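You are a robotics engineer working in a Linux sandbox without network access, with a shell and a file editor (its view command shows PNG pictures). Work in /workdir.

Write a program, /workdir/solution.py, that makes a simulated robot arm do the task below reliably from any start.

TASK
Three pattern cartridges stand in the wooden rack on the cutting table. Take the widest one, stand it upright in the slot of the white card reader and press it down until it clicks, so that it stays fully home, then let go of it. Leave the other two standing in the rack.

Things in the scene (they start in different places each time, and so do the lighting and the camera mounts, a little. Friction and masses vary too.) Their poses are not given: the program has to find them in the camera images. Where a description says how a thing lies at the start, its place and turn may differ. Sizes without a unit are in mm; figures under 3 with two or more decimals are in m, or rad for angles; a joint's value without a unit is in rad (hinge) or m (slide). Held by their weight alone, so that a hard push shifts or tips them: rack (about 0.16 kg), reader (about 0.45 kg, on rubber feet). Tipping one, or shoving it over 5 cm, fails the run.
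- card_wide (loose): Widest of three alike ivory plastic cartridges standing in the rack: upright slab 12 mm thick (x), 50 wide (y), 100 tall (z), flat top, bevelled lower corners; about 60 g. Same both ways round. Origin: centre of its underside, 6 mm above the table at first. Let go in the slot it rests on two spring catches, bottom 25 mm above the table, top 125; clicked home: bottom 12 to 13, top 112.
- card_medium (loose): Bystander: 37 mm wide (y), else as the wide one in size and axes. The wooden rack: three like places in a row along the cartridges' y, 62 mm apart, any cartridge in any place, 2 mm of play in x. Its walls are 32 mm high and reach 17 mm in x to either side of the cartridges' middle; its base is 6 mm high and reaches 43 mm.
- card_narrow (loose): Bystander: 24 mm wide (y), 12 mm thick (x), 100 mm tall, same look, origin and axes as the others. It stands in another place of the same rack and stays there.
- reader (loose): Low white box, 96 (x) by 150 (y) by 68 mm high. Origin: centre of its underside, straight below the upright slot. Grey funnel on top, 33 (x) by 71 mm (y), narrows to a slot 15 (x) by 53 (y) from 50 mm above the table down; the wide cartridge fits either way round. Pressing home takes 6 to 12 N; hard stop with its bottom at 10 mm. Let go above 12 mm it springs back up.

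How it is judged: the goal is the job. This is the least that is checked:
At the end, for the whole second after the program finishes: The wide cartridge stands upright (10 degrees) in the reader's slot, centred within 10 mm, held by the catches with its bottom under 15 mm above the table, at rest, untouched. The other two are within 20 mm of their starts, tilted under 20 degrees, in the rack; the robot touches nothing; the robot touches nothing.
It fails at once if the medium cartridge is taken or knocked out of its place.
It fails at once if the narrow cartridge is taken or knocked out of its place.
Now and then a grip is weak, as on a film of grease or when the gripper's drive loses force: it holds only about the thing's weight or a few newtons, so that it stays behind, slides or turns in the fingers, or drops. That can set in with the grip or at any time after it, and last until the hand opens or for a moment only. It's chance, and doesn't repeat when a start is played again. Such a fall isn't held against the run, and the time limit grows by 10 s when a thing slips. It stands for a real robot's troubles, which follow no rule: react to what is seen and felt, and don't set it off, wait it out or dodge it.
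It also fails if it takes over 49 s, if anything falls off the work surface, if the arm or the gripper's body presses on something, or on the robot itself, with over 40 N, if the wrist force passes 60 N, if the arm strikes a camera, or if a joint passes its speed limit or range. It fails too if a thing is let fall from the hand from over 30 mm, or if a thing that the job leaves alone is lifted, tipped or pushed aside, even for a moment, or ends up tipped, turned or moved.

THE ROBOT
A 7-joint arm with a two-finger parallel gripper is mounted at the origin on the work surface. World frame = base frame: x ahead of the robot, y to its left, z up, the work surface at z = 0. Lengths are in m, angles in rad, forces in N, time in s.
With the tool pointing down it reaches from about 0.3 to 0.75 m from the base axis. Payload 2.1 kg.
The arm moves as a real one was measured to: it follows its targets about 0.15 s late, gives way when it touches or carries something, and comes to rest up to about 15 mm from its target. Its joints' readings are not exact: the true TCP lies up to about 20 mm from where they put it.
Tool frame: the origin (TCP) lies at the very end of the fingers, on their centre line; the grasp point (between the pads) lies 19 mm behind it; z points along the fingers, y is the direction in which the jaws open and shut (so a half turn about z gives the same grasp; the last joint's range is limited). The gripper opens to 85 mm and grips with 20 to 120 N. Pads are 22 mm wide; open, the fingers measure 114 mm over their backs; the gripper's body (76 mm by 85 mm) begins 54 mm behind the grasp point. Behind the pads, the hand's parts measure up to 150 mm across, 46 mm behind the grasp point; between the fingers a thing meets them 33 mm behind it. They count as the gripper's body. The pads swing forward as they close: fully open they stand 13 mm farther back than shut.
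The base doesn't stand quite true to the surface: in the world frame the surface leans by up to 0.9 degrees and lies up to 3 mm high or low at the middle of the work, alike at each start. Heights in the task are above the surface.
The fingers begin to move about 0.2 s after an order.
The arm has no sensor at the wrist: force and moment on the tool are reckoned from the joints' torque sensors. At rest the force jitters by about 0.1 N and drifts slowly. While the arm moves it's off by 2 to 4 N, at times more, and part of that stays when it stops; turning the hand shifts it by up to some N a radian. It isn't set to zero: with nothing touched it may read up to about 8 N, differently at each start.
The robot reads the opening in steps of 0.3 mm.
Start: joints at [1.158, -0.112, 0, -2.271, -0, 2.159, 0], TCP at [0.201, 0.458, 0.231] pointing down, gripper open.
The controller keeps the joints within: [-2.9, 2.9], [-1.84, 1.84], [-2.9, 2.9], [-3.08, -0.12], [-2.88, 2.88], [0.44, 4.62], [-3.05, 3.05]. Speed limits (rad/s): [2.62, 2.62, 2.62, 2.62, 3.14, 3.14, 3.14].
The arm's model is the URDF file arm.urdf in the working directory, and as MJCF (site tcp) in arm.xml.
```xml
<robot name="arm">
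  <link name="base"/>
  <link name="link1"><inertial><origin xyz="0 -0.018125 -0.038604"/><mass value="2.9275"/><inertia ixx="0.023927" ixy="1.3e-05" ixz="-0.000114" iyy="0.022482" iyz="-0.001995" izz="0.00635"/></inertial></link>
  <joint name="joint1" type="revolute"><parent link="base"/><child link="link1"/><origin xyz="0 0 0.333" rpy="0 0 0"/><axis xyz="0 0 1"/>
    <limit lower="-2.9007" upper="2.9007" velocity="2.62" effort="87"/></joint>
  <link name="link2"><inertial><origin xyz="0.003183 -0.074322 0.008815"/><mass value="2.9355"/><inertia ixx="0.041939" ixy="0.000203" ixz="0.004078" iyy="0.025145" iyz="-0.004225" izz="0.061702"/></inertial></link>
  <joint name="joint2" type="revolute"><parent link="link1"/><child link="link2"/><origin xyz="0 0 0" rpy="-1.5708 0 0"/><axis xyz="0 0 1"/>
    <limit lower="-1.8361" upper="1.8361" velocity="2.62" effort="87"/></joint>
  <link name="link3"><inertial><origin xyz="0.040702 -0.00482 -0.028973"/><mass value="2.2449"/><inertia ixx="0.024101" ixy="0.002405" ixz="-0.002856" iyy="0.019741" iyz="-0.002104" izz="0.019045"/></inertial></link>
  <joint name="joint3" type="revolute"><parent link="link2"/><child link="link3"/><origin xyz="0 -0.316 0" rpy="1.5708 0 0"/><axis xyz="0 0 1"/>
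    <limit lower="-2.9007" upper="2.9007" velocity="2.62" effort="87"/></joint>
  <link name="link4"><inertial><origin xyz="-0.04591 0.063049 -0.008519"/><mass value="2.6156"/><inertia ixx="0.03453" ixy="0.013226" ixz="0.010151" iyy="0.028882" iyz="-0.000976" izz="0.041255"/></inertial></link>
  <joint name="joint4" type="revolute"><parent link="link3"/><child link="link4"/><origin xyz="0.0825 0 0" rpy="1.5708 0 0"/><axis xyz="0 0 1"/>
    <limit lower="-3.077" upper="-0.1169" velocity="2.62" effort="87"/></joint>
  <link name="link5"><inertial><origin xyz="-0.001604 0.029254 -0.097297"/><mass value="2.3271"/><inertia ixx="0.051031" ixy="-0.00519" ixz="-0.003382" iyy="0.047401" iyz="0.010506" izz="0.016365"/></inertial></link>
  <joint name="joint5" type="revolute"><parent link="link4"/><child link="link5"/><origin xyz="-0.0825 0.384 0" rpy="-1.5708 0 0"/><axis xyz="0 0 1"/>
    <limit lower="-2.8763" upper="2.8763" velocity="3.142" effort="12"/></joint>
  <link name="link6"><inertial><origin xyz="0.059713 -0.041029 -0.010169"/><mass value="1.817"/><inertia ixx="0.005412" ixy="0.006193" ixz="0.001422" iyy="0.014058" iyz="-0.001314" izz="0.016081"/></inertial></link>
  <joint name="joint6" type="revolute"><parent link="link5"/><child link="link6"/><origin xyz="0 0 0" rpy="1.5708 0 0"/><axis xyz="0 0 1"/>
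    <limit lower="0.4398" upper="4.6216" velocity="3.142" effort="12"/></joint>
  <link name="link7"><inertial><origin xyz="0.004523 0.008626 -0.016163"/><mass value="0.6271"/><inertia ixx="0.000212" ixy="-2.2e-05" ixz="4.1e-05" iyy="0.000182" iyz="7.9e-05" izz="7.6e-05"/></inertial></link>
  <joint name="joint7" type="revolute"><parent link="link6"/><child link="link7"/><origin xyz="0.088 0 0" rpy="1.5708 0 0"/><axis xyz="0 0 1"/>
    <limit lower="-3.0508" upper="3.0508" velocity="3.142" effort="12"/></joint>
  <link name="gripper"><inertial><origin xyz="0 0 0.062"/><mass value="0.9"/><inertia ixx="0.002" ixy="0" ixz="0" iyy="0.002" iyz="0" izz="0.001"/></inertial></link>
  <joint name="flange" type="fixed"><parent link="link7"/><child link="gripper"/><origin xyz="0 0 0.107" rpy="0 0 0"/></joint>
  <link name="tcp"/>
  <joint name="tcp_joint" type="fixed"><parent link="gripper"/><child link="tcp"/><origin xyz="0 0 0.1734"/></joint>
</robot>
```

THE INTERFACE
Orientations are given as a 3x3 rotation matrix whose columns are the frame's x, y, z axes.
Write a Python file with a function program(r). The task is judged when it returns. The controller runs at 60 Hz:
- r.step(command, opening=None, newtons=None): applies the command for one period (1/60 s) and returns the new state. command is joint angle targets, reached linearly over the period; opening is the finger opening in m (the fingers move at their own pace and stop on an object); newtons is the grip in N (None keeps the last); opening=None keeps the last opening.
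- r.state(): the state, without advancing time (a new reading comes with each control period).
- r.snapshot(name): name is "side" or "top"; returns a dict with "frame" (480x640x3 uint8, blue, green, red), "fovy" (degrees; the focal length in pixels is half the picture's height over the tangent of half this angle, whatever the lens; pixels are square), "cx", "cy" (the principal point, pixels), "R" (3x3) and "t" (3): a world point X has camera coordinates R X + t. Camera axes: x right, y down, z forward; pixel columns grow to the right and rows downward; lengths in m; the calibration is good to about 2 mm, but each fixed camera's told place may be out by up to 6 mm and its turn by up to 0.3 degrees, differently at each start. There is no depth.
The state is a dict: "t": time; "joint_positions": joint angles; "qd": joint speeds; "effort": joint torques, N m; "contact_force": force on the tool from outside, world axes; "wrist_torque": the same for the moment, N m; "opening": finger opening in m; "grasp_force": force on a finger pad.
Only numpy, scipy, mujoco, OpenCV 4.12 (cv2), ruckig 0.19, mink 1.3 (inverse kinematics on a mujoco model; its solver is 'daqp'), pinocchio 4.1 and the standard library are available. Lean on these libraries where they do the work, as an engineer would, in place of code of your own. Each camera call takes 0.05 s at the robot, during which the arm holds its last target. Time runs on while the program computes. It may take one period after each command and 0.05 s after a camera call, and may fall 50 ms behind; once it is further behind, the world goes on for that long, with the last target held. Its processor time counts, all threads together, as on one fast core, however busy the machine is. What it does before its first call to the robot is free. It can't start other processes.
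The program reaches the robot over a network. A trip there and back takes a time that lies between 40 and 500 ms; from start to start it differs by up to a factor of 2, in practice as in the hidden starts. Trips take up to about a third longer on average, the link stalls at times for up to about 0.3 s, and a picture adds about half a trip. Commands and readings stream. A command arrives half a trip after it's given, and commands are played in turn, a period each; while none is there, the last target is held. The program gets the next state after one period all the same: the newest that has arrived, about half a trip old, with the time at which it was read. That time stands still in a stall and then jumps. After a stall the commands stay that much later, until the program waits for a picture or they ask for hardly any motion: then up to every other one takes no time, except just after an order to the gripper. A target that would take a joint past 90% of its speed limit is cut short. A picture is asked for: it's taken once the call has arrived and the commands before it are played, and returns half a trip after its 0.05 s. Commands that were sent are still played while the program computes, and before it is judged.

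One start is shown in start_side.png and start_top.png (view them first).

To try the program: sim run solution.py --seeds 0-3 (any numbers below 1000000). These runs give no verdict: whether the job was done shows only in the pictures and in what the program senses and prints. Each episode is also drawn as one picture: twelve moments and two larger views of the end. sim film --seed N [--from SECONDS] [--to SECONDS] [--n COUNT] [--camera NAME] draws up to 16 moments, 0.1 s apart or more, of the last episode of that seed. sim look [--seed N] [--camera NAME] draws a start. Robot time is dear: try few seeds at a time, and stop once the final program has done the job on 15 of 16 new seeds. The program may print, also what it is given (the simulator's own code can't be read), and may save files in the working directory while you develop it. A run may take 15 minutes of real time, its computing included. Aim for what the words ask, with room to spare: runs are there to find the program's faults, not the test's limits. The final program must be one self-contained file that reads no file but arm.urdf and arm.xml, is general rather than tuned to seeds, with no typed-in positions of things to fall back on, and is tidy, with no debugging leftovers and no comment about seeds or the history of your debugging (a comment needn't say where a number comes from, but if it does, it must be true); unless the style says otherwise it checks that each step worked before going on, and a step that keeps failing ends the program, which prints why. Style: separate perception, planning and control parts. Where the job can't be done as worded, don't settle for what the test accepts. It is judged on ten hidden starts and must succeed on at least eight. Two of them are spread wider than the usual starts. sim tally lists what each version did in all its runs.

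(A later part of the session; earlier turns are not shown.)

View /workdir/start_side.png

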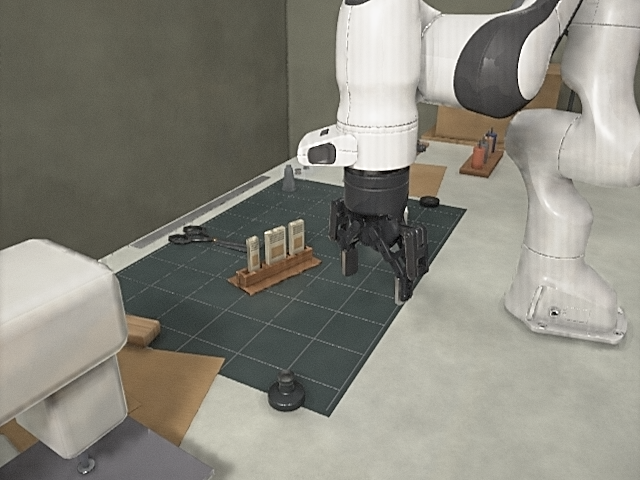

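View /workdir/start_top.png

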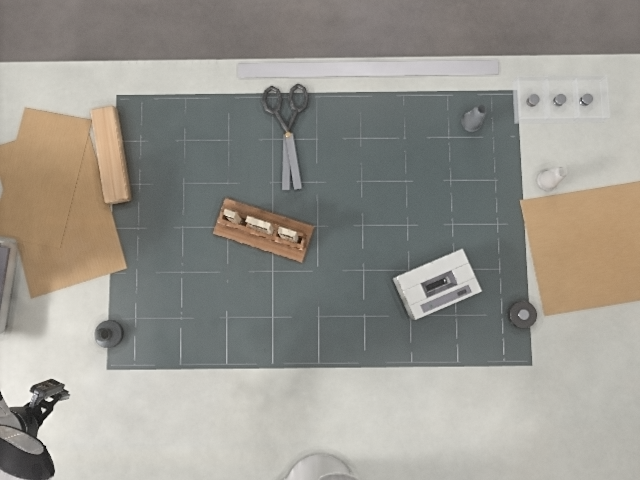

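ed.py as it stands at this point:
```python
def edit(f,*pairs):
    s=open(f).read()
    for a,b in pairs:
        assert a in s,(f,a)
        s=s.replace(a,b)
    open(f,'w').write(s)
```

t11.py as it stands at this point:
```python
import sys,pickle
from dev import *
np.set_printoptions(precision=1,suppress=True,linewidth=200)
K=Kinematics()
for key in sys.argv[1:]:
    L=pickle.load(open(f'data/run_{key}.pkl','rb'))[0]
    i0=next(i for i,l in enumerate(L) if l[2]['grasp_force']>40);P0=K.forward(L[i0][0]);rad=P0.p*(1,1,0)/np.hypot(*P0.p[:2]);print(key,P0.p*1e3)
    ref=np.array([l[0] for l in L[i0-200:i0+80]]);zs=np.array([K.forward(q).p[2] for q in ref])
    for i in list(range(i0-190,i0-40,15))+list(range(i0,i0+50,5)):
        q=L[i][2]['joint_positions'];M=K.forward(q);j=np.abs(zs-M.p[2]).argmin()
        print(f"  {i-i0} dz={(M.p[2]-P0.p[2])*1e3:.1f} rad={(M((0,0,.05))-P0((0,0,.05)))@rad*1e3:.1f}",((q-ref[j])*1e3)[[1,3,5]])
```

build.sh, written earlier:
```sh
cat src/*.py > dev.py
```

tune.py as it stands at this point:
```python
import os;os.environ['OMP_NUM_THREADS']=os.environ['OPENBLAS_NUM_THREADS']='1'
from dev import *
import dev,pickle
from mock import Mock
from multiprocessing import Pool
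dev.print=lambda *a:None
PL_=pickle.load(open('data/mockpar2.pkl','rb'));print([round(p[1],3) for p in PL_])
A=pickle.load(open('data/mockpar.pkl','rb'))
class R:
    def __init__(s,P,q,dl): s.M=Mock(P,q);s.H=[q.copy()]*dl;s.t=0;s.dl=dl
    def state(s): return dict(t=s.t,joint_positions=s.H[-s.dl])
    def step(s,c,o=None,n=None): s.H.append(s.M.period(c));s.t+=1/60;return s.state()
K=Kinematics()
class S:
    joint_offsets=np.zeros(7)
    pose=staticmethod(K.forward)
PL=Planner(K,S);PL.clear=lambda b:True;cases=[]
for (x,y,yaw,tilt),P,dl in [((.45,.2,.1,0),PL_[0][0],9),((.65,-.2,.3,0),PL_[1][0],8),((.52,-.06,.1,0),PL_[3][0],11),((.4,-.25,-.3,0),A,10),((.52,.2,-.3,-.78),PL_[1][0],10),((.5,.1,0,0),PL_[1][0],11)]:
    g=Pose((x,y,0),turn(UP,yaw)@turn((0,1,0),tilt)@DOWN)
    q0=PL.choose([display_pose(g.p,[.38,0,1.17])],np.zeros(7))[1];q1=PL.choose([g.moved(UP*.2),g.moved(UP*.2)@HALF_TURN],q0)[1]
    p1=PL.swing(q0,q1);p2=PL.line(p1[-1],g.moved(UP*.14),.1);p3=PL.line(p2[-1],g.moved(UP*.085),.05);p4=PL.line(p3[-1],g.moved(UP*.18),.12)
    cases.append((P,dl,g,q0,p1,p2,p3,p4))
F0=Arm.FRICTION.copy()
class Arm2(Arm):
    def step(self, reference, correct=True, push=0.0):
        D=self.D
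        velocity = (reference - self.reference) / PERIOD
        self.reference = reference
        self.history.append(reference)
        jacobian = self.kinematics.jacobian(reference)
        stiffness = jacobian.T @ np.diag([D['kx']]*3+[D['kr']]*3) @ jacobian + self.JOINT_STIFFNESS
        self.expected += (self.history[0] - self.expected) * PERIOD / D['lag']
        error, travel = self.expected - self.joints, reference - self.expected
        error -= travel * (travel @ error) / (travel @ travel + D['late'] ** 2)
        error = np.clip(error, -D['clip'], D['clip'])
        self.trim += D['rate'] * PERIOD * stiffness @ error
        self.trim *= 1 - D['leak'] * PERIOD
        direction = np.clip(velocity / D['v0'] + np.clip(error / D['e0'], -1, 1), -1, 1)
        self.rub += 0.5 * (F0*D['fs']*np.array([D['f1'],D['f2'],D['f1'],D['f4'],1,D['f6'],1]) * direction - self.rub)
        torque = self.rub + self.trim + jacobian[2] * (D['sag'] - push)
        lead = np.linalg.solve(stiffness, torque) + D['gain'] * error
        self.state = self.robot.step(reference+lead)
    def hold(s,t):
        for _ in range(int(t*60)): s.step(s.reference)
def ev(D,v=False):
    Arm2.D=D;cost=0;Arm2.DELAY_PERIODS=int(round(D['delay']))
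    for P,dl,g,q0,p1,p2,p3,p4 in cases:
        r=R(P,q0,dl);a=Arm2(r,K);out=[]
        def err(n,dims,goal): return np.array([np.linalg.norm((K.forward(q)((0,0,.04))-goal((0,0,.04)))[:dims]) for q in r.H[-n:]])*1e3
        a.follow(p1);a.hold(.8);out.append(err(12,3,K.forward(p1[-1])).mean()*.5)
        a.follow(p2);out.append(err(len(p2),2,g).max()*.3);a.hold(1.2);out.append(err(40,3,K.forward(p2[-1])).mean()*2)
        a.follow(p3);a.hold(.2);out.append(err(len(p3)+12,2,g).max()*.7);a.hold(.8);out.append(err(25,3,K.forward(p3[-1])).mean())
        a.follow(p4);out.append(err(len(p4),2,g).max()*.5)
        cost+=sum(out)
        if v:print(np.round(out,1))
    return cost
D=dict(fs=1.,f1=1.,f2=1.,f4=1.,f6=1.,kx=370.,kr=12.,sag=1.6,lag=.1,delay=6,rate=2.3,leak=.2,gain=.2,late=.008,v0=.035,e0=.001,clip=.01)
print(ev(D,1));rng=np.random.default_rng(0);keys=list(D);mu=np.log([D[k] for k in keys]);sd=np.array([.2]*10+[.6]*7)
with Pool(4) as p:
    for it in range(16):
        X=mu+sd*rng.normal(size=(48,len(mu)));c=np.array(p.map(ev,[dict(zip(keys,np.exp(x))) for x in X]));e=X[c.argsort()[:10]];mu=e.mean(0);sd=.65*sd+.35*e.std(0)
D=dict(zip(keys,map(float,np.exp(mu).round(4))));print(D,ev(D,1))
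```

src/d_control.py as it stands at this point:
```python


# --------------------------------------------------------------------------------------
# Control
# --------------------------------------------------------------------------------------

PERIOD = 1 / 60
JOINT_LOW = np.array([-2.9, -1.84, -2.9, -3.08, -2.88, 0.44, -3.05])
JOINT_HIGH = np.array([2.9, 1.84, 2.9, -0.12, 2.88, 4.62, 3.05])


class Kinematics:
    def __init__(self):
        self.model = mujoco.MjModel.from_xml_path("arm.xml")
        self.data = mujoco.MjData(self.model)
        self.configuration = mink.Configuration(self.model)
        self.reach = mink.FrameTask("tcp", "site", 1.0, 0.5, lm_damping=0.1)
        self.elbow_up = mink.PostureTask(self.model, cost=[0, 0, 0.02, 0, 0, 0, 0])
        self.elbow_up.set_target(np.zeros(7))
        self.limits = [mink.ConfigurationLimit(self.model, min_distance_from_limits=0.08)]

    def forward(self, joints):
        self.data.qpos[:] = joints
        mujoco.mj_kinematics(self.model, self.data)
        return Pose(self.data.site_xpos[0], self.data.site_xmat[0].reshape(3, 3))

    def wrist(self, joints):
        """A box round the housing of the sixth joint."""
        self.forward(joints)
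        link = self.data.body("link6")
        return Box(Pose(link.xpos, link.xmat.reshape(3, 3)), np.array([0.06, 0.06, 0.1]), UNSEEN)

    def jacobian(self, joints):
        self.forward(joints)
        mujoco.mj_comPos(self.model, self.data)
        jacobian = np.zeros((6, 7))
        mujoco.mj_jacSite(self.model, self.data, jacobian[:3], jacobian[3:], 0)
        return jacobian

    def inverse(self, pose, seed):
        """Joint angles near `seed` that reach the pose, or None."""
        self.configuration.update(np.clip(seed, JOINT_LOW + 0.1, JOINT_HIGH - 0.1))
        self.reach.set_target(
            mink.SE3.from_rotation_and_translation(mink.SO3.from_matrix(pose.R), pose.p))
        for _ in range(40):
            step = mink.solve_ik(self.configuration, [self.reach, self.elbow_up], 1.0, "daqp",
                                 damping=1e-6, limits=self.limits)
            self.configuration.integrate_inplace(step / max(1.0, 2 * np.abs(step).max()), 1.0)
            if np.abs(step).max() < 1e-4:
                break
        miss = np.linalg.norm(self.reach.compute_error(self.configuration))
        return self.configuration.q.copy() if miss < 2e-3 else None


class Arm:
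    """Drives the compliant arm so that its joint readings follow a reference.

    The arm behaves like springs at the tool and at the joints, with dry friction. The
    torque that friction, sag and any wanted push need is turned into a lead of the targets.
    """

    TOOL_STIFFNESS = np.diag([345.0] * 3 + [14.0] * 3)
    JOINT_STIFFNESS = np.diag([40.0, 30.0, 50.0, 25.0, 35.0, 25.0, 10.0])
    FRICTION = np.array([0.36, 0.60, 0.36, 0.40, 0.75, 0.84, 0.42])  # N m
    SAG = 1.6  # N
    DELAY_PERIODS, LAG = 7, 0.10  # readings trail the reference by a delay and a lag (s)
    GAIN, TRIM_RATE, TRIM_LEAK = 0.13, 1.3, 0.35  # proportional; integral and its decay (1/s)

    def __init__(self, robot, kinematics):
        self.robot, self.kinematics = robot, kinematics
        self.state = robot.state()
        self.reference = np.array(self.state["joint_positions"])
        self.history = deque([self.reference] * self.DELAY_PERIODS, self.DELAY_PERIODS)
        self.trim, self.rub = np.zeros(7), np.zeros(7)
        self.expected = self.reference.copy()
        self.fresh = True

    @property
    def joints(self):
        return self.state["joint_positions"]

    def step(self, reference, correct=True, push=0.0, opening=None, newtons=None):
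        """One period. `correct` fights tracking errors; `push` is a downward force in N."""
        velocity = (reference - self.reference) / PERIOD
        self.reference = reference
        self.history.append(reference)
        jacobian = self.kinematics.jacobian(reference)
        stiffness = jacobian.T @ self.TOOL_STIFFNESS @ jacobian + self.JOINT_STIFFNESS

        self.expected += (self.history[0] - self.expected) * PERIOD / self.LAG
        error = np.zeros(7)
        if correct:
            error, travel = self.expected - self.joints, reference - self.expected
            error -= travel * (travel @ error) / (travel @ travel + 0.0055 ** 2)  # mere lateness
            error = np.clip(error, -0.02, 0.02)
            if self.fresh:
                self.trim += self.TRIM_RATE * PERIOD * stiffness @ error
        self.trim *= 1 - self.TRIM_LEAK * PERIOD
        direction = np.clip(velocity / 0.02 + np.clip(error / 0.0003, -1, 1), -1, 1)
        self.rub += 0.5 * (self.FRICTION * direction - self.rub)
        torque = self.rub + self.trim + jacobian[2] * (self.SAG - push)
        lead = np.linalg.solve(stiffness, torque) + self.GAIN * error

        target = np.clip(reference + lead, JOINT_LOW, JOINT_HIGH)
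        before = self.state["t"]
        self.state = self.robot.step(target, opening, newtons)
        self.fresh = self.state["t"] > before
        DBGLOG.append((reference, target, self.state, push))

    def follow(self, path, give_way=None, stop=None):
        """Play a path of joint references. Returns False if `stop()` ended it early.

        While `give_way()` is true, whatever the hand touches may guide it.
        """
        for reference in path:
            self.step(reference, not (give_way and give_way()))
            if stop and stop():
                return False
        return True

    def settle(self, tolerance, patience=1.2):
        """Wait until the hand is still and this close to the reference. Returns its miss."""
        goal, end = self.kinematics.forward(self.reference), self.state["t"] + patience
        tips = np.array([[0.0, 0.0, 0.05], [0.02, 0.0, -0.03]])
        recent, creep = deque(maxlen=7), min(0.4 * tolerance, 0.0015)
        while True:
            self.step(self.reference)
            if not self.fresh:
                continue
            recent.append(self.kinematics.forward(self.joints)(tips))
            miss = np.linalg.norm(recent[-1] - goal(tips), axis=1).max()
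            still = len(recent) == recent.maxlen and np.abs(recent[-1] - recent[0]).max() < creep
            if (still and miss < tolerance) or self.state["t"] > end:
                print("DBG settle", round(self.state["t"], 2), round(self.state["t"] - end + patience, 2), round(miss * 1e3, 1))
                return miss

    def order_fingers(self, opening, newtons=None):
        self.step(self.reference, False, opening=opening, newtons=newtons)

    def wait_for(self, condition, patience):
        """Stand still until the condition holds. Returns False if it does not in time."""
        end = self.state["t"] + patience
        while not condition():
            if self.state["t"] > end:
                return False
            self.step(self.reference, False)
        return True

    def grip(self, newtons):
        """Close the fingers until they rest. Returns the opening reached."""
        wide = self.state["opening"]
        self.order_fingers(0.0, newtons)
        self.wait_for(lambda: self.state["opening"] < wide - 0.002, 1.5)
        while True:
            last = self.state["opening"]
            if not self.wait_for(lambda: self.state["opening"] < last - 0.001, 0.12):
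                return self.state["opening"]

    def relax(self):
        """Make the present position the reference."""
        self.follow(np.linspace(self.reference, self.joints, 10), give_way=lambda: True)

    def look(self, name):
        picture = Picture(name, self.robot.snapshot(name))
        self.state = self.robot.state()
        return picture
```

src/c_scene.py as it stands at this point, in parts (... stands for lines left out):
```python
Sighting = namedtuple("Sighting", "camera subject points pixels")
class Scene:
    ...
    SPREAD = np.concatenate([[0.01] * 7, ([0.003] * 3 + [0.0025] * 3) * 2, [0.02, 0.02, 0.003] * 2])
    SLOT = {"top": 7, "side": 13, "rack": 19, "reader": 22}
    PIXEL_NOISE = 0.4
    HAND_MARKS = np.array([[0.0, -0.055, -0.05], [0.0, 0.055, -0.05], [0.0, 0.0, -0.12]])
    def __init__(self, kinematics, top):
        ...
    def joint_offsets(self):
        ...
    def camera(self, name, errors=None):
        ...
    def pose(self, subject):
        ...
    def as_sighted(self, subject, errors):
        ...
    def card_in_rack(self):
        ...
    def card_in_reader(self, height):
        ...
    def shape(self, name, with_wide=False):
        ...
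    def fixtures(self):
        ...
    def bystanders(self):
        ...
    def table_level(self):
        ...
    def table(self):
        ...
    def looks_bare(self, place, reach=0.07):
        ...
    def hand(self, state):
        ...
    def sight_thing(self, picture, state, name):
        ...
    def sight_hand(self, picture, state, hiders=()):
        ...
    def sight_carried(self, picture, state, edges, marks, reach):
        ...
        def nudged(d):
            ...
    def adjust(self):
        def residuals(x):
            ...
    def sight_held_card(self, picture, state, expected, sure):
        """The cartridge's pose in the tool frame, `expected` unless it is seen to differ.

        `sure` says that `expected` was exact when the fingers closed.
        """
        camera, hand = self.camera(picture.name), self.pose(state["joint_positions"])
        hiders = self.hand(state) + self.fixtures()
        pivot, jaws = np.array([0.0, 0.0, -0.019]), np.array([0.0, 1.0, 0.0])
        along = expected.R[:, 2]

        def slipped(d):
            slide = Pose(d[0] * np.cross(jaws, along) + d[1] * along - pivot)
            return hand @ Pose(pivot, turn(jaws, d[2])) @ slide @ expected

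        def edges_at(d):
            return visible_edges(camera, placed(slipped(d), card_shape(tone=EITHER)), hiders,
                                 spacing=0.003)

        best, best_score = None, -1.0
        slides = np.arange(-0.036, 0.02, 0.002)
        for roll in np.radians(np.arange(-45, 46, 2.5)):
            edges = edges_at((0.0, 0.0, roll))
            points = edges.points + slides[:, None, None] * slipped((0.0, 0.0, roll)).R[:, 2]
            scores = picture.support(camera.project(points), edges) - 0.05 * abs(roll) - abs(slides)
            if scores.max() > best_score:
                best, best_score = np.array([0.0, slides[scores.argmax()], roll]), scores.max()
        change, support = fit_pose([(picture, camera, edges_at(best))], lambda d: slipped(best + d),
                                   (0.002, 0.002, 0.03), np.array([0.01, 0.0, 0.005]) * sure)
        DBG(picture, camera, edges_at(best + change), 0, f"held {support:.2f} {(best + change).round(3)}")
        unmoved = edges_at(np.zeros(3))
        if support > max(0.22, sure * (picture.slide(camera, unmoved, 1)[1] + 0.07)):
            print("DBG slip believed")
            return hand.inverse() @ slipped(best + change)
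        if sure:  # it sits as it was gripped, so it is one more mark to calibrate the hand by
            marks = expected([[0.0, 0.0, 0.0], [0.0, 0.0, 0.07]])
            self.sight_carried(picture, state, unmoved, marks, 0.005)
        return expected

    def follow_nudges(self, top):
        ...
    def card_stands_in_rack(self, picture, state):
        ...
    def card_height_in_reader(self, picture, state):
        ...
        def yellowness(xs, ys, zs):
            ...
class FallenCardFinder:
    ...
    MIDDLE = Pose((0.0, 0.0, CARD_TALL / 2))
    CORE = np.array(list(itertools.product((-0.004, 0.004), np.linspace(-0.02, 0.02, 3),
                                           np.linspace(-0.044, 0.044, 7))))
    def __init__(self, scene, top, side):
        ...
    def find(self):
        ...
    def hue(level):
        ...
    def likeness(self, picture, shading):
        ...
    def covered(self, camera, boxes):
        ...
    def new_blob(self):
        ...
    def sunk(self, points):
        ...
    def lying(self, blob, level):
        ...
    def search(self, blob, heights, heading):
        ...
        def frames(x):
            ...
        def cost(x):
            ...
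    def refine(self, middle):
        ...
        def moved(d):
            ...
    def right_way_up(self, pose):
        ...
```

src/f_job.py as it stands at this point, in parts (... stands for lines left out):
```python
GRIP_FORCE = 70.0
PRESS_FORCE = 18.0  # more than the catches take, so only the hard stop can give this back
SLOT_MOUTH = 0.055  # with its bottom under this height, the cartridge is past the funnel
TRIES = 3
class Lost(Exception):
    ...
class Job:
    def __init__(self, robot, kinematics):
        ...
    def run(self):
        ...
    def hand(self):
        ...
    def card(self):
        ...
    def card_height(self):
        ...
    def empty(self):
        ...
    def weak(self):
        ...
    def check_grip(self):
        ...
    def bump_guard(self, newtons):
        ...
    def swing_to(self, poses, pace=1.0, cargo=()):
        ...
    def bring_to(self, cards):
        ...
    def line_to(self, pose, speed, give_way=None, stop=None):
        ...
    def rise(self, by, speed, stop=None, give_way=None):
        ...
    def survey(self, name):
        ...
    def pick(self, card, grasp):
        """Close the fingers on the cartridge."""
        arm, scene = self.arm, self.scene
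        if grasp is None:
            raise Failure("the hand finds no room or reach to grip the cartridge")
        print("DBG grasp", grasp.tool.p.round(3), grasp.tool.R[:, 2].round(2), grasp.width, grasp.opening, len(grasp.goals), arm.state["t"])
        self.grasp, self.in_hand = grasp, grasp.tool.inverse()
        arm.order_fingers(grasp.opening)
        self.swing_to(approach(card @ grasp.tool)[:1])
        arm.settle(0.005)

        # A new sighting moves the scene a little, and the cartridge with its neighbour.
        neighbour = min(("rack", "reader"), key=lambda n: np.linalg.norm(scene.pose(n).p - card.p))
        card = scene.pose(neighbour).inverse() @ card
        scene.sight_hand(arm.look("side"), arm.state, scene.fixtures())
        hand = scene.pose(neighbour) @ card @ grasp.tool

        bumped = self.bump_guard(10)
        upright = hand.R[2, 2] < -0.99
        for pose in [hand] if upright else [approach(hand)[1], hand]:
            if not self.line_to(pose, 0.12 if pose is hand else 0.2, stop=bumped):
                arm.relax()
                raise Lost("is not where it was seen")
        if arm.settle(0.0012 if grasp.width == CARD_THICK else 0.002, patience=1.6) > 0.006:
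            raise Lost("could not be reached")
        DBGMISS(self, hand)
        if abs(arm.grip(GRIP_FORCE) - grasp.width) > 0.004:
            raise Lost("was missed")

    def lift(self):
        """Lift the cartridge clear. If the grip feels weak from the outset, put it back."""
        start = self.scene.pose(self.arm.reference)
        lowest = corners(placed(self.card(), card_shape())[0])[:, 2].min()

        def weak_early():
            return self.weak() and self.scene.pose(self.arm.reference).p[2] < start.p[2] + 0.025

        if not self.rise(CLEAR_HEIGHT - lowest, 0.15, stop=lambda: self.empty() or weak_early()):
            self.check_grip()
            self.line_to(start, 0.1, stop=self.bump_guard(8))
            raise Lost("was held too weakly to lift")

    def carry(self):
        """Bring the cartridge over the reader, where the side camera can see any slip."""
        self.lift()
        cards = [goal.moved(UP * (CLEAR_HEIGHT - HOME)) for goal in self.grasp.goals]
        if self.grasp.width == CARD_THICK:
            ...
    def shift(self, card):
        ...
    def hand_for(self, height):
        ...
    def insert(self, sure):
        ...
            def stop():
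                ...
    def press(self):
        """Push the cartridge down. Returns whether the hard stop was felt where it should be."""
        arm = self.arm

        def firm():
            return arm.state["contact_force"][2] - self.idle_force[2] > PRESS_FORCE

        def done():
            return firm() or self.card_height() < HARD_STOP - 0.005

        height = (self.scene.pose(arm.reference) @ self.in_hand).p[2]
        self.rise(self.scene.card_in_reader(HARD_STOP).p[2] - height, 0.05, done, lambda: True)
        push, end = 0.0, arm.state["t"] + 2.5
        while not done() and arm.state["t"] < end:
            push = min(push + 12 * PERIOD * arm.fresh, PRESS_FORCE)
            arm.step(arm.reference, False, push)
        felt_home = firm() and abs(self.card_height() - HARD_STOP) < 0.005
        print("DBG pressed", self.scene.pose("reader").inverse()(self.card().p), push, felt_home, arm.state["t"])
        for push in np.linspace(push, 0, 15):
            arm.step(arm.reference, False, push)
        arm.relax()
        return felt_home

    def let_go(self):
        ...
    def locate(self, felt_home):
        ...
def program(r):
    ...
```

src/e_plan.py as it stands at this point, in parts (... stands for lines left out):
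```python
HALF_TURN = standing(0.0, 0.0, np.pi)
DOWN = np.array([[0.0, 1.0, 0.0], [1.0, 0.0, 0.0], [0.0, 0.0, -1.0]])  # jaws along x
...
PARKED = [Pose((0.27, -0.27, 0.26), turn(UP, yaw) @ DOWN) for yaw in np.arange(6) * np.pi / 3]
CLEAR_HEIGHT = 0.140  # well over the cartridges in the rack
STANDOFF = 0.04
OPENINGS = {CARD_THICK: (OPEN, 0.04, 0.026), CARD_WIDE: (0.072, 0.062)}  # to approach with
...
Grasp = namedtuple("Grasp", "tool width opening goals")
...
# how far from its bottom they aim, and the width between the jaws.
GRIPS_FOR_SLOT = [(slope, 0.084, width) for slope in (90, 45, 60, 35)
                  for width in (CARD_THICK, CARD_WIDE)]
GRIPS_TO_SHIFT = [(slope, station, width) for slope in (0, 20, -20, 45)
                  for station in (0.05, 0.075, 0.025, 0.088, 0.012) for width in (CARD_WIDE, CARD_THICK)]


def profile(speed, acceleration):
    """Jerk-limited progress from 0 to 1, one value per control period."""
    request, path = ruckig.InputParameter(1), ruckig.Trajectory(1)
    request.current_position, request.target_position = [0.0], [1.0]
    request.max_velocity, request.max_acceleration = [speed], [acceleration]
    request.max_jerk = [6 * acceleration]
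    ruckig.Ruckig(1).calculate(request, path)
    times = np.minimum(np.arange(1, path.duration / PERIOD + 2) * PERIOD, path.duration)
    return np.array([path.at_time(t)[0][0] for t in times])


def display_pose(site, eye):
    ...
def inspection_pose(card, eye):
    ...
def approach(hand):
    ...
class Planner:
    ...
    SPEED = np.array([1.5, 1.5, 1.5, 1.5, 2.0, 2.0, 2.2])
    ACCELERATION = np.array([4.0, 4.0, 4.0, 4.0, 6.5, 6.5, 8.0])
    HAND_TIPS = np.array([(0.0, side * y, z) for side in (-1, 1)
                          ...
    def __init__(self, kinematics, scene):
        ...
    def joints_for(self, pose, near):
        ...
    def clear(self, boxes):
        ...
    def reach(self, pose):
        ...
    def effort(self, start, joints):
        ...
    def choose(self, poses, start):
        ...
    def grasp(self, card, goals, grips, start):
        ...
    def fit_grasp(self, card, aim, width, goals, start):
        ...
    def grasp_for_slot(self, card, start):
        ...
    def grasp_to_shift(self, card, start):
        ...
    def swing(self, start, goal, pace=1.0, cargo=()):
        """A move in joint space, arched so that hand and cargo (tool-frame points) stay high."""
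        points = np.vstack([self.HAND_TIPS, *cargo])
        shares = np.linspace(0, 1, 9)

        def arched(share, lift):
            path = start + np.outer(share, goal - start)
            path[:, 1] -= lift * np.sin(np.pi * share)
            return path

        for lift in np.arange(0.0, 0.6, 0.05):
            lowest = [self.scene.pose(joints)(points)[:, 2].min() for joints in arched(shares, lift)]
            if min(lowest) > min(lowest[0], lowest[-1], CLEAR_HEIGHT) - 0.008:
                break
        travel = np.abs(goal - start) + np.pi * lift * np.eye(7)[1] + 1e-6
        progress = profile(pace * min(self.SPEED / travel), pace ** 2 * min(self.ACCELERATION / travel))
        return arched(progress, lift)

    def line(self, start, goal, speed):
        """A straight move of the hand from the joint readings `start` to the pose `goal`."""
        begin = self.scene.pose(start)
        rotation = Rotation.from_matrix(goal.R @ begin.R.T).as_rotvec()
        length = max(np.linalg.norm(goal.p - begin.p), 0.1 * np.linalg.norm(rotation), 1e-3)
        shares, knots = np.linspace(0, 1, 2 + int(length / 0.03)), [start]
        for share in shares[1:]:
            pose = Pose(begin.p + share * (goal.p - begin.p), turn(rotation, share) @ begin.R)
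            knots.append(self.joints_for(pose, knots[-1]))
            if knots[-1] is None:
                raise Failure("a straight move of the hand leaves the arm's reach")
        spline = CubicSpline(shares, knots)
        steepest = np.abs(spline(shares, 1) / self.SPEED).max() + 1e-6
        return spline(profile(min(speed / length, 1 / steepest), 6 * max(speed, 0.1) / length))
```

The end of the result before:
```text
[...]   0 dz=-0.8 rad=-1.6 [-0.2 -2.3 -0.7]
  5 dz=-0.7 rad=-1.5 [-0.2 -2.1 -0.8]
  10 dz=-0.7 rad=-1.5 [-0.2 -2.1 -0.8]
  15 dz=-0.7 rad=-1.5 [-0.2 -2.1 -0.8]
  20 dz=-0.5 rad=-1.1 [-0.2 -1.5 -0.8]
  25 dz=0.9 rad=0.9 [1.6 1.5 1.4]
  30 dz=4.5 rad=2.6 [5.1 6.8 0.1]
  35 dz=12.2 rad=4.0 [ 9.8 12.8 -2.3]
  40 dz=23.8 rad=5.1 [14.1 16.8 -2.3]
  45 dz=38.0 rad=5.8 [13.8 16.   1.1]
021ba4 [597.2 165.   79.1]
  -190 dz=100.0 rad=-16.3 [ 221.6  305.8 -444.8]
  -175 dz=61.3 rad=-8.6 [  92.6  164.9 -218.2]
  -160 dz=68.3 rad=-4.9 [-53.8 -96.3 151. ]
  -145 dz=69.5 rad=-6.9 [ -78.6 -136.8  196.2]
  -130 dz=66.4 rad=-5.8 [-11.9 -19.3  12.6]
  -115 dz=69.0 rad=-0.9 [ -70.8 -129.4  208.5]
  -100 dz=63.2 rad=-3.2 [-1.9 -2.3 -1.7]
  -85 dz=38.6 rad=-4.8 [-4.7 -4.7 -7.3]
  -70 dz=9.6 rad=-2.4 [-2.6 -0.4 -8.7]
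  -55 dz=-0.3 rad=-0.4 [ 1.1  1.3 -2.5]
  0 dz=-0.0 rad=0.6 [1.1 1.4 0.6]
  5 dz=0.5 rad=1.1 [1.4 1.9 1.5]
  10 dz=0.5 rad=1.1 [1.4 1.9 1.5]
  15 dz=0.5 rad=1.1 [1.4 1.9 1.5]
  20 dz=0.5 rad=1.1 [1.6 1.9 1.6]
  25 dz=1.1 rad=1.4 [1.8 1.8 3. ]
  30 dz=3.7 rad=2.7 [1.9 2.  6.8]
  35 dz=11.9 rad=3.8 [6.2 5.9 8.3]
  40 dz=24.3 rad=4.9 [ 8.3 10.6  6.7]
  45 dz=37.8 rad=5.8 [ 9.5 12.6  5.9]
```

```bash
cd /workdir; python - <<'E'
from ed import edit
edit('tune.py',("+ jacobian[2] * (D['sag'] - push)","+ jacobian[2] * (D['sag'] - push)+np.array([D['d1'],D['d2'],D['d1'],D['d4'],D['d5'],D['d6'],.4])*velocity"),
("D=dict(fs=1.,f1=1.,f2=1.,f4=1.,f6=1.,kx=370.,kr=12.,sag=1.6,lag=.1,delay=6,rate=2.3,leak=.2,gain=.2,late=.008,v0=.035,e0=.001,clip=.01)\nprint(ev(D,1))",
"D=dict(fs=1.,f1=1.,f2=1.,f4=1.,f6=1.,kx=345.,kr=14.,sag=1.6,lag=.07,delay=7,rate=1.3,leak=.35,gain=.13,late=.0055,v0=.02,e0=.0003,clip=.02,d1=2,d2=2,d4=2,d5=1.3,d6=1.3)\nprint(ev(dict(D,lag=.1,d1=0,d2=0,d4=0,d5=0,d6=0),1),ev(D,1))"),
("[.2]*10+[.6]*7","[.15]*10+[.4]*12"),("g.moved(UP*.14),.1)","g.moved(UP*.14),.12)"),("g.moved(UP*.18),.12)","g.moved(UP*.18),.15)"),("err(len(p4),2,g).max()*.5","err(len(p4),2,g).max()"))
E
time python tune.py
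```

```text
[np.float64(0.125), np.float64(0.142), np.float64(0.155), np.float64(0.161)]
[1.7 0.8 1.2 0.9 0.8 4.5]
[1.1 0.4 1.4 0.4 0.3 1.3]
[0.7 0.4 1.6 0.5 0.4 1.4]
[0.4 0.8 0.8 0.9 0.5 3. ]
[0.6 1.1 1.7 2.2 1.  5.2]
[0.3 0.2 0.8 0.5 0.2 1.6]
[1.2 0.5 1.3 0.5 0.6 3.1]
[1.3 0.2 1.  0.5 0.3 1.3]
[0.9 0.5 2.1 0.7 0.3 1.4]
[0.6 0.5 1.1 0.6 0.4 1.5]
[0.5 0.7 1.5 1.8 0.7 3.1]
[0.4 0.4 0.9 0.5 0.1 1.5]
41.770415855454246 34.4150187938593
[0.9 0.4 1.3 0.5 0.5 2.8]
[0.8 0.2 0.6 0.3 0.3 1. ]
[0.8 0.4 1.1 0.4 0.1 1.3]
[0.3 0.3 1.  0.8 0.6 1.5]
[0.4 0.3 0.9 0.9 0.5 1.5]
[0.5 0.4 0.6 0.3 0.1 1.3]
{'fs': 1.1015, 'f1': 0.7785, 'f2': 0.981, 'f4': 1.1621, 'f6': 0.9313, 'kx': 408.2864, 'kr': 17.2294, 'sag': 1.7193, 'lag': 0.0815, 'delay': 5.9607, 'rate': 0.6748, 'leak': 0.1735, 'gain': 0.1099, 'late': 0.0061, 'v0': 0.0098, 'e0': 0.0003, 'clip': 0.0251, 'd1': 0.6916, 'd2': 3.8166, 'd4': 3.3577, 'd5': 1.5631, 'd6': 1.5387} 25.99460765935492

real	2m22.319s
user	8m43.166s
sys	0m0.653s
```

```bash
cd /workdir; python - <<'E'
from ed import edit
edit('src/d_control.py',("[345.0] * 3 + [14.0] * 3","[400.0] * 3 + [17.0] * 3"),("[0.36, 0.60, 0.36, 0.40, 0.75, 0.84, 0.42])  # N m\n","[0.32, 0.64, 0.32, 0.50, 0.80, 0.86, 0.44])  # N m\n    DAMPING = np.array([0.7, 3.7, 0.7, 3.3, 1.5, 1.5, 0.4])  # N m s\n"),
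("= 7, 0.10","= 6, 0.08"),("0.13, 1.3, 0.35","0.11, 0.9, 0.17"),("0.0055 ** 2","0.006 ** 2"),("velocity / 0.02","velocity / 0.01"),("SAG = 1.6","SAG = 1.7"),
("torque = self.rub + self.trim + jacobian","torque = self.rub + self.trim + self.DAMPING * velocity + jacobian"),("torque that friction, sag and any wanted push need","torque that friction, damping, sag and any push need"))
edit('src/c_scene.py',('''        if sure:  # it sits as it was gripped, so it is one more mark to calibrate the hand by
            marks = expected([[0.0, 0.0, 0.0], [0.0, 0.0, 0.07]])
            self.sight_carried(picture, state, unmoved, marks, 0.005)
''','''        if sure and support > 0.22:  # it has not turned, so it is a mark to calibrate the hand by
            slide = np.array([0.0, best[1] + change[1], 0.0])
            expected = hand.inverse() @ slipped(slide)
            marks = expected([[0.0, 0.0, 0.0], [0.0, 0.0, 0.07]])
            self.sight_carried(picture, state, edges_at(slide), marks, 0.005)
'''),('''        unmoved = edges_at(np.zeros(3))
        if support > max(0.22, sure * (picture.slide(camera, unmoved, 1)[1] + 0.07)):
''','''        slide = np.array([0.0, best[1] + change[1], 0.0])
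        if support < 0.22:
            return expected
        if not sure or support > picture.slide(camera, edges_at(slide), 1)[1] + 0.07:
'''),('''        if sure and support > 0.22:  # it has not turned, so it is a mark to calibrate the hand by
            slide = np.array([0.0, best[1] + change[1], 0.0])
            expected = hand.inverse() @ slipped(slide)
            marks = expected([[0.0, 0.0, 0.0], [0.0, 0.0, 0.07]])
            self.sight_carried(picture, state, edges_at(slide), marks, 0.005)
        return expected
''','''        # It has not turned, so it is one more mark to calibrate the hand by.
        in_hand = hand.inverse() @ slipped(slide)
        self.sight_carried(picture, state, edges_at(slide), in_hand([0.0 * UP, 0.07 * UP]), 0.005)
        return in_hand
'''))
edit('src/f_job.py',("HARD_STOP - 0.005\n","HARD_STOP - 0.008\n"),("HARD_STOP) < 0.005","HARD_STOP) < 0.007"),
('''        def weak_early():
            return self.weak() and self.scene.pose(self.arm.reference).p[2] < start.p[2] + 0.025

        if not self.rise(CLEAR_HEIGHT - lowest, 0.15, stop=lambda: self.empty() or weak_early()):
            self.check_grip()
            self.line_to(start, 0.1, stop=self.bump_guard(8))
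            raise Lost("was held too weakly to lift")
''','''        if not self.rise(RACK_WALL - RACK_FLOOR, 0.05, stop=self.weak):
            self.check_grip()
            self.line_to(start, 0.05, stop=self.bump_guard(8))
            raise Lost("was held too weakly to lift")
        self.rise(max(CLEAR_HEIGHT - lowest - RACK_WALL + RACK_FLOOR, 0.0), 0.18, stop=self.empty)
        self.check_grip()
'''),("[:, 2].min()\n\n        if not","[:, 2].min()\n        if not"),("0.12 if pose is hand","0.09 if pose is hand"),
("Lift the cartridge clear. If the grip feels weak from the outset, put it back.","Ease the cartridge up and lift it clear. If the grip starts weak, put it back."))
E
sh build.sh; cat > summ.sh <<'E'
grep -v "DBG r\|ERR\|grasp\|drawn\|printed" o.txt | sed 's/^ *DBG //;s/  peaks.*limit)://' | tr '\n' '|' | sed 's/|seed/\n\nseed/g;s/  */ /g'
E
sim run dev.py --seeds 20-23 > o.txt; sh summ.sh; python t11.py $(grep KEY o.txt | awk '{print $2}' | head -3)
```

```text
seed 20: ran (23.42 s, 0.57 s of it while the program computed)| {'wrist_N': 17.91, 'joint_speed': 0.68}|settle 2.06 0.72 4.3|side reader 0.63 [-2.7 -0.2]|side hand 0.40 [4.1 2.7] -0.026|top hand 0.40 [-2.6 -0.4] 0.013|settle 4.39 0.44 17.3|side rack 0.39 [-0.3 -0.9]|side hand 0.46 [-5.5 -1.8] 0.020|top hand 0.21 [3.3 2.6] 0.011|settle 6.6 0.92 2.3|side hand 0.53 [1.3 0.5] -0.002|settle 9.51 1.61 1.9|miss [-1. 0.8 -1.1]|settle 14.24 0.52 1.3|side hand 0.44 [-0.5 0.6] -0.000|side held 0.47 [-0. 0.001 -0.03 ]|side hand 0.47 [ 0.2 -0.2] -0.023|settle 16.46 1.01 1.8|insert 0.026486947007364203 17.9583|pressed [-0.00058427 0.00065122 0.01173388] 12.799999999999986 True 19.6833|settle 21.8 0.52 7.0|side inslot 0.49 h=0.012 far=0.37| The wide cartridge is home in the reader.|side rackmoved 0.41 [0.2 0.1]| readermoved 0.6 [-0.5 -0.1]| KEY feaa2e 22.1

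seed 21: ran (22.35 s, 0.72 s of it while the program computed)| {'wrist_N': 17.71, 'joint_speed': 0.69}|settle 2.62 0.59 16.5|side reader 0.46 [4.2 1.2]|side hand 0.44 [-3.1 2.9] 0.013|top hand 0.27 [-1.2 1.9] 0.000|settle 4.89 0.42 12.5|side rack 0.48 [1.5 2.4]|side hand 0.30 [4.2 0.7] -0.007|top hand 0.40 [-1.7 -1.3] 0.017|settle 6.78 0.68 3.1|side hand 0.33 [-0.5 -0.7] -0.001|settle 9.61 1.61 2.9|miss [ 1.9 1.9 -0.5]|settle 13.72 0.17 1.1|side hand 0.44 [0.3 0.4] -0.002|side held 0.34 [ 0.002 0.003 -0.031]|side hand 0.36 [ 1. -0.1] -0.002|settle 15.97 1.01 2.2|insert 0.026723336580803923 17.4583|pressed [-0.00088527 -0.00065886 0.01143145] 11.199999999999992 True 18.9583|settle 20.67 0.16 7.9|side inslot 0.39 h=0.012 far=0.20| The wide cartridge is home in the reader.|side rackmoved 0.48 [-0.2 0.4]| readermoved 0.38 [0.8 0.4]| KEY 985de9 20.95

seed 22: ran (22.38 s, 0.63 s of it while the program computed)| {'wrist_N': 11.08, 'joint_speed': 0.64}|settle 1.89 0.48 8.7|side reader 0.55 [0.2 2.5]|side hand 0.31 [3.9 5.5] -0.031|top hand 0.37 [-3.3 2.8] 0.005|settle 4.17 0.42 17.1|side rack 0.32 [-0.5 0.2]|side hand 0.40 [-2.7 -1.4] 0.014|top hand 0.27 [2.9 2.6] 0.014|settle 6.52 0.94 2.6|side hand 0.48 [2. 0.7] -0.004|settle 9.47 1.62 2.3|miss [-0.5 2.1 -0.1]|settle 13.69 0.15 2.3|side hand 0.33 [-0.1 -0.2] -0.001|side held 0.36 [ 0.001 0.003 -0.02 ]|side hand 0.36 [ 1. -0.1] -0.024|settle 15.68 0.88 1.5|insert 0.03255647845564719 17.1167|pressed [-0.00124012 -0.00024027 0.01009284] 8.400000000000002 True 18.475|settle 20.52 0.32 8.5|side inslot 0.32 h=0.011 far=0.20| The wide cartridge is home in the reader.|side rackmoved 0.35 [ 0.2 -0.2]| readermoved 0.51 [0. 0.2]| KEY efb5ea 20.9833

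seed 23: ran (21.84 s, 0.44 s of it while the program computed)| {'wrist_N': 15.32, 'joint_speed': 0.72}|settle 2.36 0.4 18.0|side reader 0.50 [-1.1 1.1]|side hand 0.44 [-4.3 1.5] 0.004|top hand 0.25 [1. 3.1] 0.016|settle 4.44 0.38 9.8|side rack 0.43 [2.1 2.1]|side hand 0.33 [ 6.7 -0.2] -0.021|top hand 0.40 [-1.8 -1.1] -0.001|settle 6.25 0.53 4.4|side hand 0.46 [0.4 1.3] -0.012|settle 9.09 1.62 4.0|miss [ 3.4 1.5 -0.1]|settle 13.17 0.38 4.4|side hand 0.46 [0.5 0.2] -0.002|side held 0.30 [ 0.001 -0. -0.045]|side hand 0.32 [ 1. -0.] -0.038|settle 15.0 0.52 0.9|insert 0.027854692079793315 16.4833|pressed [-0.00128573 0.00121566 0.01301364] 9.799999999999997 True 18.025|settle 20.19 0.58 7.4|side inslot 0.39 h=0.013 far=0.22| The wide cartridge is home in the reader.|side rackmoved 0.44 [0.1 0.2]| readermoved 0.44 [ 0.2 -0.4]| KEY b36ecf 20.5167|4 run|feaa2e [ 655.5 -257.2   84.4]
  -190 dz=62.2 rad=-3.5 [-2.6 -2.4 -7.4]
  -175 dz=53.3 rad=-3.2 [-4.6 -6.4 -2.6]
  -160 dz=25.7 rad=-2.6 [-3.5 -4.6 -3.3]
  -145 dz=4.7 rad=-1.1 [-0.6 -1.  -2.6]
  -130 dz=-2.1 rad=-0.9 [ 3.3  0.6 -0.5]
  -115 dz=0.5 rad=1.0 [0.7 0.4 3. ]
  -100 dz=2.5 rad=1.8 [ 0.9 -0.3  6.6]
  -85 dz=2.4 rad=1.8 [0.6 0.1 5.9]
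  -70 dz=1.7 rad=1.5 [0.7 0.3 4.7]
  -55 dz=1.4 rad=1.3 [0.8 0.1 4.5]
  0 dz=1.1 rad=1.2 [0.7 0.4 3.8]
  5 dz=1.2 rad=1.3 [0.6 0.4 3.8]
  10 dz=1.2 rad=1.3 [0.6 0.4 3.8]
  15 dz=1.2 rad=1.3 [0.6 0.4 3.8]
  20 dz=1.2 rad=1.3 [0.6 0.5 3.8]
  25 dz=1.2 rad=1.3 [0.6 0.4 3.8]
  30 dz=1.5 rad=1.4 [1.  0.5 4.5]
  35 dz=3.4 rad=1.8 [1.8 2.1 3.8]
  40 dz=7.0 rad=2.4 [2.8 4.6 2.6]
  45 dz=12.6 rad=2.7 [4.  6.1 2.5]
985de9 [647.6 185.8  77.4]
  -190 dz=69.1 rad=-1.2 [-3.8 -4.   1. ]
  -175 dz=63.5 rad=-1.0 [-4.1 -5.9  1.4]
  -160 dz=36.8 rad=-0.4 [-1.9 -2.8  1. ]
  -145 dz=18.5 rad=-1.5 [-3.5 -5.8  1. ]
  -130 dz=-3.1 rad=-1.6 [ 2.8 -3.4  3.1]
  -115 dz=-2.6 rad=0.3 [4.7 0.1 5.3]
  -100 dz=2.0 rad=5.2 [6.6 8.2 8.9]
  -85 dz=1.8 rad=4.9 [6.5 8.1 8. ]
  -70 dz=1.1 rad=3.9 [4.9 6.9 5.4]
  -55 dz=0.7 rad=3.1 [4.3 6.1 3.8]
  0 dz=0.1 rad=2.2 [3.5 5.  2.1]
  5 dz=0.2 rad=2.2 [3.2 4.5 2.4]
  10 dz=0.2 rad=2.2 [3.2 4.5 2.4]
  15 dz=0.2 rad=2.2 [3.2 4.5 2.4]
  20 dz=0.2 rad=2.2 [3.2 4.5 2.4]
  25 dz=0.3 rad=2.2 [3.3 4.5 2.6]
  30 dz=0.7 rad=2.0 [3.  4.4 1.9]
  35 dz=3.2 rad=1.8 [3.  3.7 2.4]
  40 dz=7.5 rad=1.7 [2.  2.6 2.8]
  45 dz=11.8 rad=1.6 [1.3 1.5 3.4]
efb5ea [ 536.8 -163.9   81.6]
  -190 dz=65.3 rad=-0.6 [-0.8 -2.9  4. ]
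  -175 dz=55.9 rad=-4.0 [-3.  -2.8 -4. ]
  -160 dz=31.8 rad=-2.7 [-1.6 -1.  -4.7]
  -145 dz=17.7 rad=-2.4 [-4.1 -5.  -2.5]
  -130 dz=-3.7 rad=-2.3 [ 5.5 -1.9  1.6]
  -115 dz=-3.4 rad=0.1 [8.3 2.1 4.2]
  -100 dz=1.5 rad=5.2 [7.1 8.4 7.3]
  -85 dz=1.8 rad=5.1 [7.1 7.7 8.4]
  -70 dz=1.0 rad=3.7 [5.1 5.9 5.4]
  -55 dz=0.3 rad=2.6 [3.9 4.8 2.9]
  0 dz=-0.2 rad=1.7 [3.2 3.8 1.5]
  5 dz=-0.1 rad=1.8 [3.  3.8 1.5]
  10 dz=-0.1 rad=1.8 [3.  3.8 1.5]
  15 dz=-0.1 rad=1.8 [3.  3.8 1.5]
  20 dz=-0.0 rad=1.8 [3.  3.8 1.5]
  25 dz=0.0 rad=1.7 [2.8 3.8 1. ]
  30 dz=0.8 rad=1.2 [ 2.4  3.7 -0.6]
  35 dz=3.5 rad=0.9 [ 1.7  2.8 -0.8]
  40 dz=7.5 rad=0.8 [1.3 1.6 0.5]
  45 dz=13.4 rad=0.7 [ 0.4 -0.1  2.2]
```

```bash
cd /workdir; python - <<'E'
from ed import edit
edit('src/e_plan.py',("def profile(speed, acceleration):","def profile(speed, acceleration, braking):"),("    request.max_jerk","    request.min_acceleration = [-braking]\n    request.max_jerk"),
("        progress = profile(pace * min(self.SPEED / travel), pace ** 2 * min(self.ACCELERATION / travel))\n        return arched(progress, lift)","        acceleration = pace ** 2 * min(self.ACCELERATION / travel)\n        return arched(profile(pace * min(self.SPEED / travel), acceleration, acceleration), lift)"),
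("        return spline(profile(min(speed / length, 1 / steepest), 6 * max(speed, 0.1) / length))","""        braking = 0.15 if speed <= 0.1 else 0.9  # slow moves must end without overshoot
        return spline(profile(min(speed / length, 1 / steepest), 6 * speed / length, braking / length))"""))
edit('src/d_control.py',("0.11, 0.9, 0.17","0.11, 1.3, 0.17"))
E
sh build.sh; sim run dev.py --seeds 24-27 > o.txt; sh summ.sh; python t11.py $(grep KEY o.txt | awk '{print $2}' | head -3) | grep -v "^  [0-9]*5 dz"
```

```text
seed 24: ran (21.83 s, 0.58 s of it while the program computed)| {'wrist_N': 19.12, 'joint_speed': 0.69}|settle 1.93 0.83 5.2|side reader 0.57 [-0.5 -2.7]|side hand 0.47 [5.5 3.6] -0.027|top hand 0.39 [-5.8 2.2] 0.010|settle 4.32 0.42 19.4|side rack 0.39 [ 0.3 -1.2]|side hand 0.45 [-3.3 0.8] -0.002|top hand 0.19 [0.3 3.2] -0.005|settle 6.3 0.67 4.7|side hand 0.55 [ 1.9 -1.2] 0.009|settle 8.25 0.53 1.2|miss [-0.4 -0.1 1.1]|settle 13.22 0.67 3.0|side hand 0.41 [ 0.5 -1.1] -0.004|side held 0.44 [-0.001 0. 0.007]|side hand 0.44 [-0.7 0.1] 0.002|settle 14.93 0.23 1.3|insert 0.023897482091578107 16.55|pressed [-0.00098758 -0.00113844 0.00935084] 14.199999999999982 True 18.45|settle 20.22 0.17 7.1|side inslot 0.45 h=0.010 far=0.35| The wide cartridge is home in the reader.|side rackmoved 0.34 [0.4 0. ]| readermoved 0.48 [-0.1 0.2]| KEY ef95cf 20.5167

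seed 25: ran (22.75 s, 0.45 s of it while the program computed)| {'wrist_N': 18.81, 'joint_speed': 0.74}|settle 2.77 0.79 5.8|side reader 0.56 [-0.6 -0.7]|side hand 0.38 [-0.1 1.5] 0.025|top hand 0.22 [-6.5 2.2] 0.014|settle 4.78 0.39 14.2|side rack 0.41 [-1.3 1.8]|side hand 0.41 [ 2.3 -2.3] -0.028|top hand 0.35 [-0. 1.1] -0.008|settle 6.72 0.69 1.4|side hand 0.48 [-0.5 0.2] -0.000|settle 9.77 1.61 2.0|miss [-1.3 -1.1 -0.5]|settle 14.2 0.42 4.9|side hand 0.39 [-1.1 1.7] 0.021|side held 0.47 [-0.002 0.006 -0.006]|side hand 0.45 [ 0.4 -0.1] 0.002|settle 16.35 0.79 1.5|insert 0.027834817309370607 17.9583|pressed [0.00042192 0.00075011 0.01544364] 9.399999999999999 True 19.4667|settle 21.18 0.16 6.6|side inslot 0.31 h=0.010 far=0.24| The wide cartridge is home in the reader.|side rackmoved 0.45 [-0.1 0.4]| readermoved 0.47 [0. 0.]| KEY f6d205 21.425

seed 26: ran (20.79 s, 0.44 s of it while the program computed)| {'wrist_N': 19.18, 'joint_speed': 0.73}|settle 2.68 0.73 5.6|side reader 0.46 [-3.1 -0.6]|side hand 0.40 [-0.7 2.8] 0.013|top hand 0.24 [-4.5 2.7] 0.007|settle 4.66 0.4 16.7|side rack 0.40 [-0.1 2.6]|side hand 0.37 [ 3.2 -2.2] -0.014|top hand 0.33 [-1.5 0.5] 0.014|settle 6.66 0.72 1.2|side hand 0.40 [-1. 1.3] 0.000|settle 8.21 0.13 1.0|miss [-0.2 -0.3 0.9]|settle 12.51 0.65 4.8|side hand 0.43 [-1.2 0.6] -0.002|side held 0.41 [0.001 0.007 0.025]|side hand 0.44 [-0.2 0.4] -0.045|settle 14.16 0.12 1.1|insert 0.026052243257706095 15.7667|pressed [-0.00004644 0.00129361 0.01247414] 11.79999999999999 True 17.5083|settle 19.22 0.13 7.5|side inslot 0.38 h=0.012 far=0.12| The wide cartridge is home in the reader.|side rackmoved 0.37 [-0.1 0. ]| readermoved 0.39 [ 0.2 -0.1]| KEY 508290 19.475

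seed 27: ran (22.42 s, 0.51 s of it while the program computed)| {'wrist_N': 12.32, 'joint_speed': 0.72}|settle 1.84 0.43 9.8|side reader 0.52 [1.9 4.2]|side hand 0.40 [2.9 5.9] -0.036|top hand 0.31 [-1.1 1.8] -0.007|settle 4.68 0.94 5.7|side rack 0.35 [1. 0.3]|side hand 0.47 [-0.3 -2. ] 0.029|top hand 0.22 [-0.5 -1.4] 0.007|settle 7.19 0.97 2.9|side hand 0.59 [ 0.4 -0.5] -0.008|settle 9.12 0.5 1.2|miss [-0.3 -0.6 0.9]|settle 13.56 0.11 1.9|side hand 0.45 [ 1.1 -0.8] -0.002|side held 0.33 [ 0.002 0.002 -0.012]|side hand 0.34 [ 1. -0.4] -0.000|settle 15.65 0.61 1.4|insert 0.025352159090065166 17.2583|pressed [-0.00047063 -0.00001126 0.00815521] 9.799999999999997 True 18.95|settle 20.78 0.17 6.7|side inslot 0.41 h=0.012 far=0.33| The wide cartridge is home in the reader.|side rackmoved 0.37 [-0.2 0.2]| readermoved 0.45 [0.2 0.9]| KEY cc01f2 21.1|4 run|ef95cf [ 537.9 -164.5   82.1]
  -190 dz=65.5 rad=-9.4 [-18.  -22.7  -1.7]
  -175 dz=67.6 rad=0.4 [-4.2 -1.1  2.6]
  -160 dz=67.6 rad=3.4 [2.8 8.6 1. ]
  -145 dz=64.5 rad=-0.7 [ 1.5  2.5 -2.4]
  -130 dz=60.7 rad=-2.2 [-0.   0.3 -4.9]
  -115 dz=38.8 rad=-2.7 [-3.1 -0.6 -8.1]
  -100 dz=29.8 rad=-1.6 [-2.1 -3.  -0.5]
  -85 dz=9.5 rad=-2.0 [-1.7 -0.4 -6.5]
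  -70 dz=-0.9 rad=-1.2 [ 1.5  0.6 -3.3]
  -55 dz=-1.2 rad=-0.6 [ 2.4  0.6 -0.6]
  0 dz=-0.8 rad=0.5 [2.3 0.7 2.6]
  10 dz=-0.2 rad=1.2 [1.9 1.6 2.6]
  20 dz=-0.1 rad=1.2 [1.7 1.6 2.6]
  30 dz=1.8 rad=2.2 [2.1 1.4 6.2]
  40 dz=8.4 rad=2.7 [2.6 2.  6.6]
f6d205 [490.2   4.3  75.5]
  -190 dz=67.7 rad=-0.1 [-21.9  11.  -35. ]
  -175 dz=46.3 rad=-0.2 [ 1.3  1.  -1. ]
  -160 dz=28.9 rad=-1.2 [-1.8 -1.9 -1.4]
  -145 dz=6.6 rad=-1.2 [-0.6  0.1 -4.3]
  -130 dz=-0.1 rad=-0.7 [ 0.6  1.6 -4.6]
  -115 dz=-1.8 rad=-0.1 [5.3 1.5 1.9]
  -100 dz=-1.4 rad=0.7 [4.7 1.6 3.6]
  -85 dz=1.3 rad=2.4 [2.3 1.3 6.9]
  -70 dz=1.5 rad=2.5 [2.7 1.2 7.8]
  -55 dz=0.7 rad=2.0 [2.1 1.4 5.5]
  0 dz=0.6 rad=1.9 [1.9 1.5 4.8]
  10 dz=0.6 rad=1.9 [1.9 1.5 4.8]
  20 dz=0.6 rad=1.9 [1.8 1.5 4.8]
  30 dz=1.3 rad=1.1 [1.3 1.3 2.1]
  40 dz=8.7 rad=1.0 [0.8 1.8 0.1]
508290 [603.5  31.5  77.2]
  -190 dz=78.9 rad=-27.5 [ 14.3  27.1 -69.2]
  -175 dz=63.4 rad=-9.6 [  3.3  13.6 -48.4]
  -160 dz=70.5 rad=-1.5 [ -65.7 -115.   238.9]
  -145 dz=68.1 rad=-1.6 [-0.6  1.1 -5.5]
  -130 dz=67.7 rad=-0.4 [ 0.2  0.3 -0.2]
  -115 dz=67.5 rad=-0.5 [-44.9 -86.7 184.8]
  -100 dz=54.2 rad=-1.8 [-3.9 -5.9  2. ]
  -85 dz=28.2 rad=-1.3 [-1.   0.7 -5.8]
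  -70 dz=8.9 rad=-0.3 [ 1.2  1.7 -3.2]
  -55 dz=-0.2 rad=0.0 [ 1.5  2.4 -2.7]
  0 dz=-0.3 rad=0.9 [1.8 1.4 1.8]
  10 dz=-0.3 rad=1.0 [1.8 1.6 1.8]
  20 dz=-0.0 rad=1.1 [1.4 1.6 1.8]
  30 dz=3.1 rad=2.6 [1.9 0.8 8.4]
  40 dz=10.2 rad=3.3 [ 2.1  0.7 10.9]
```

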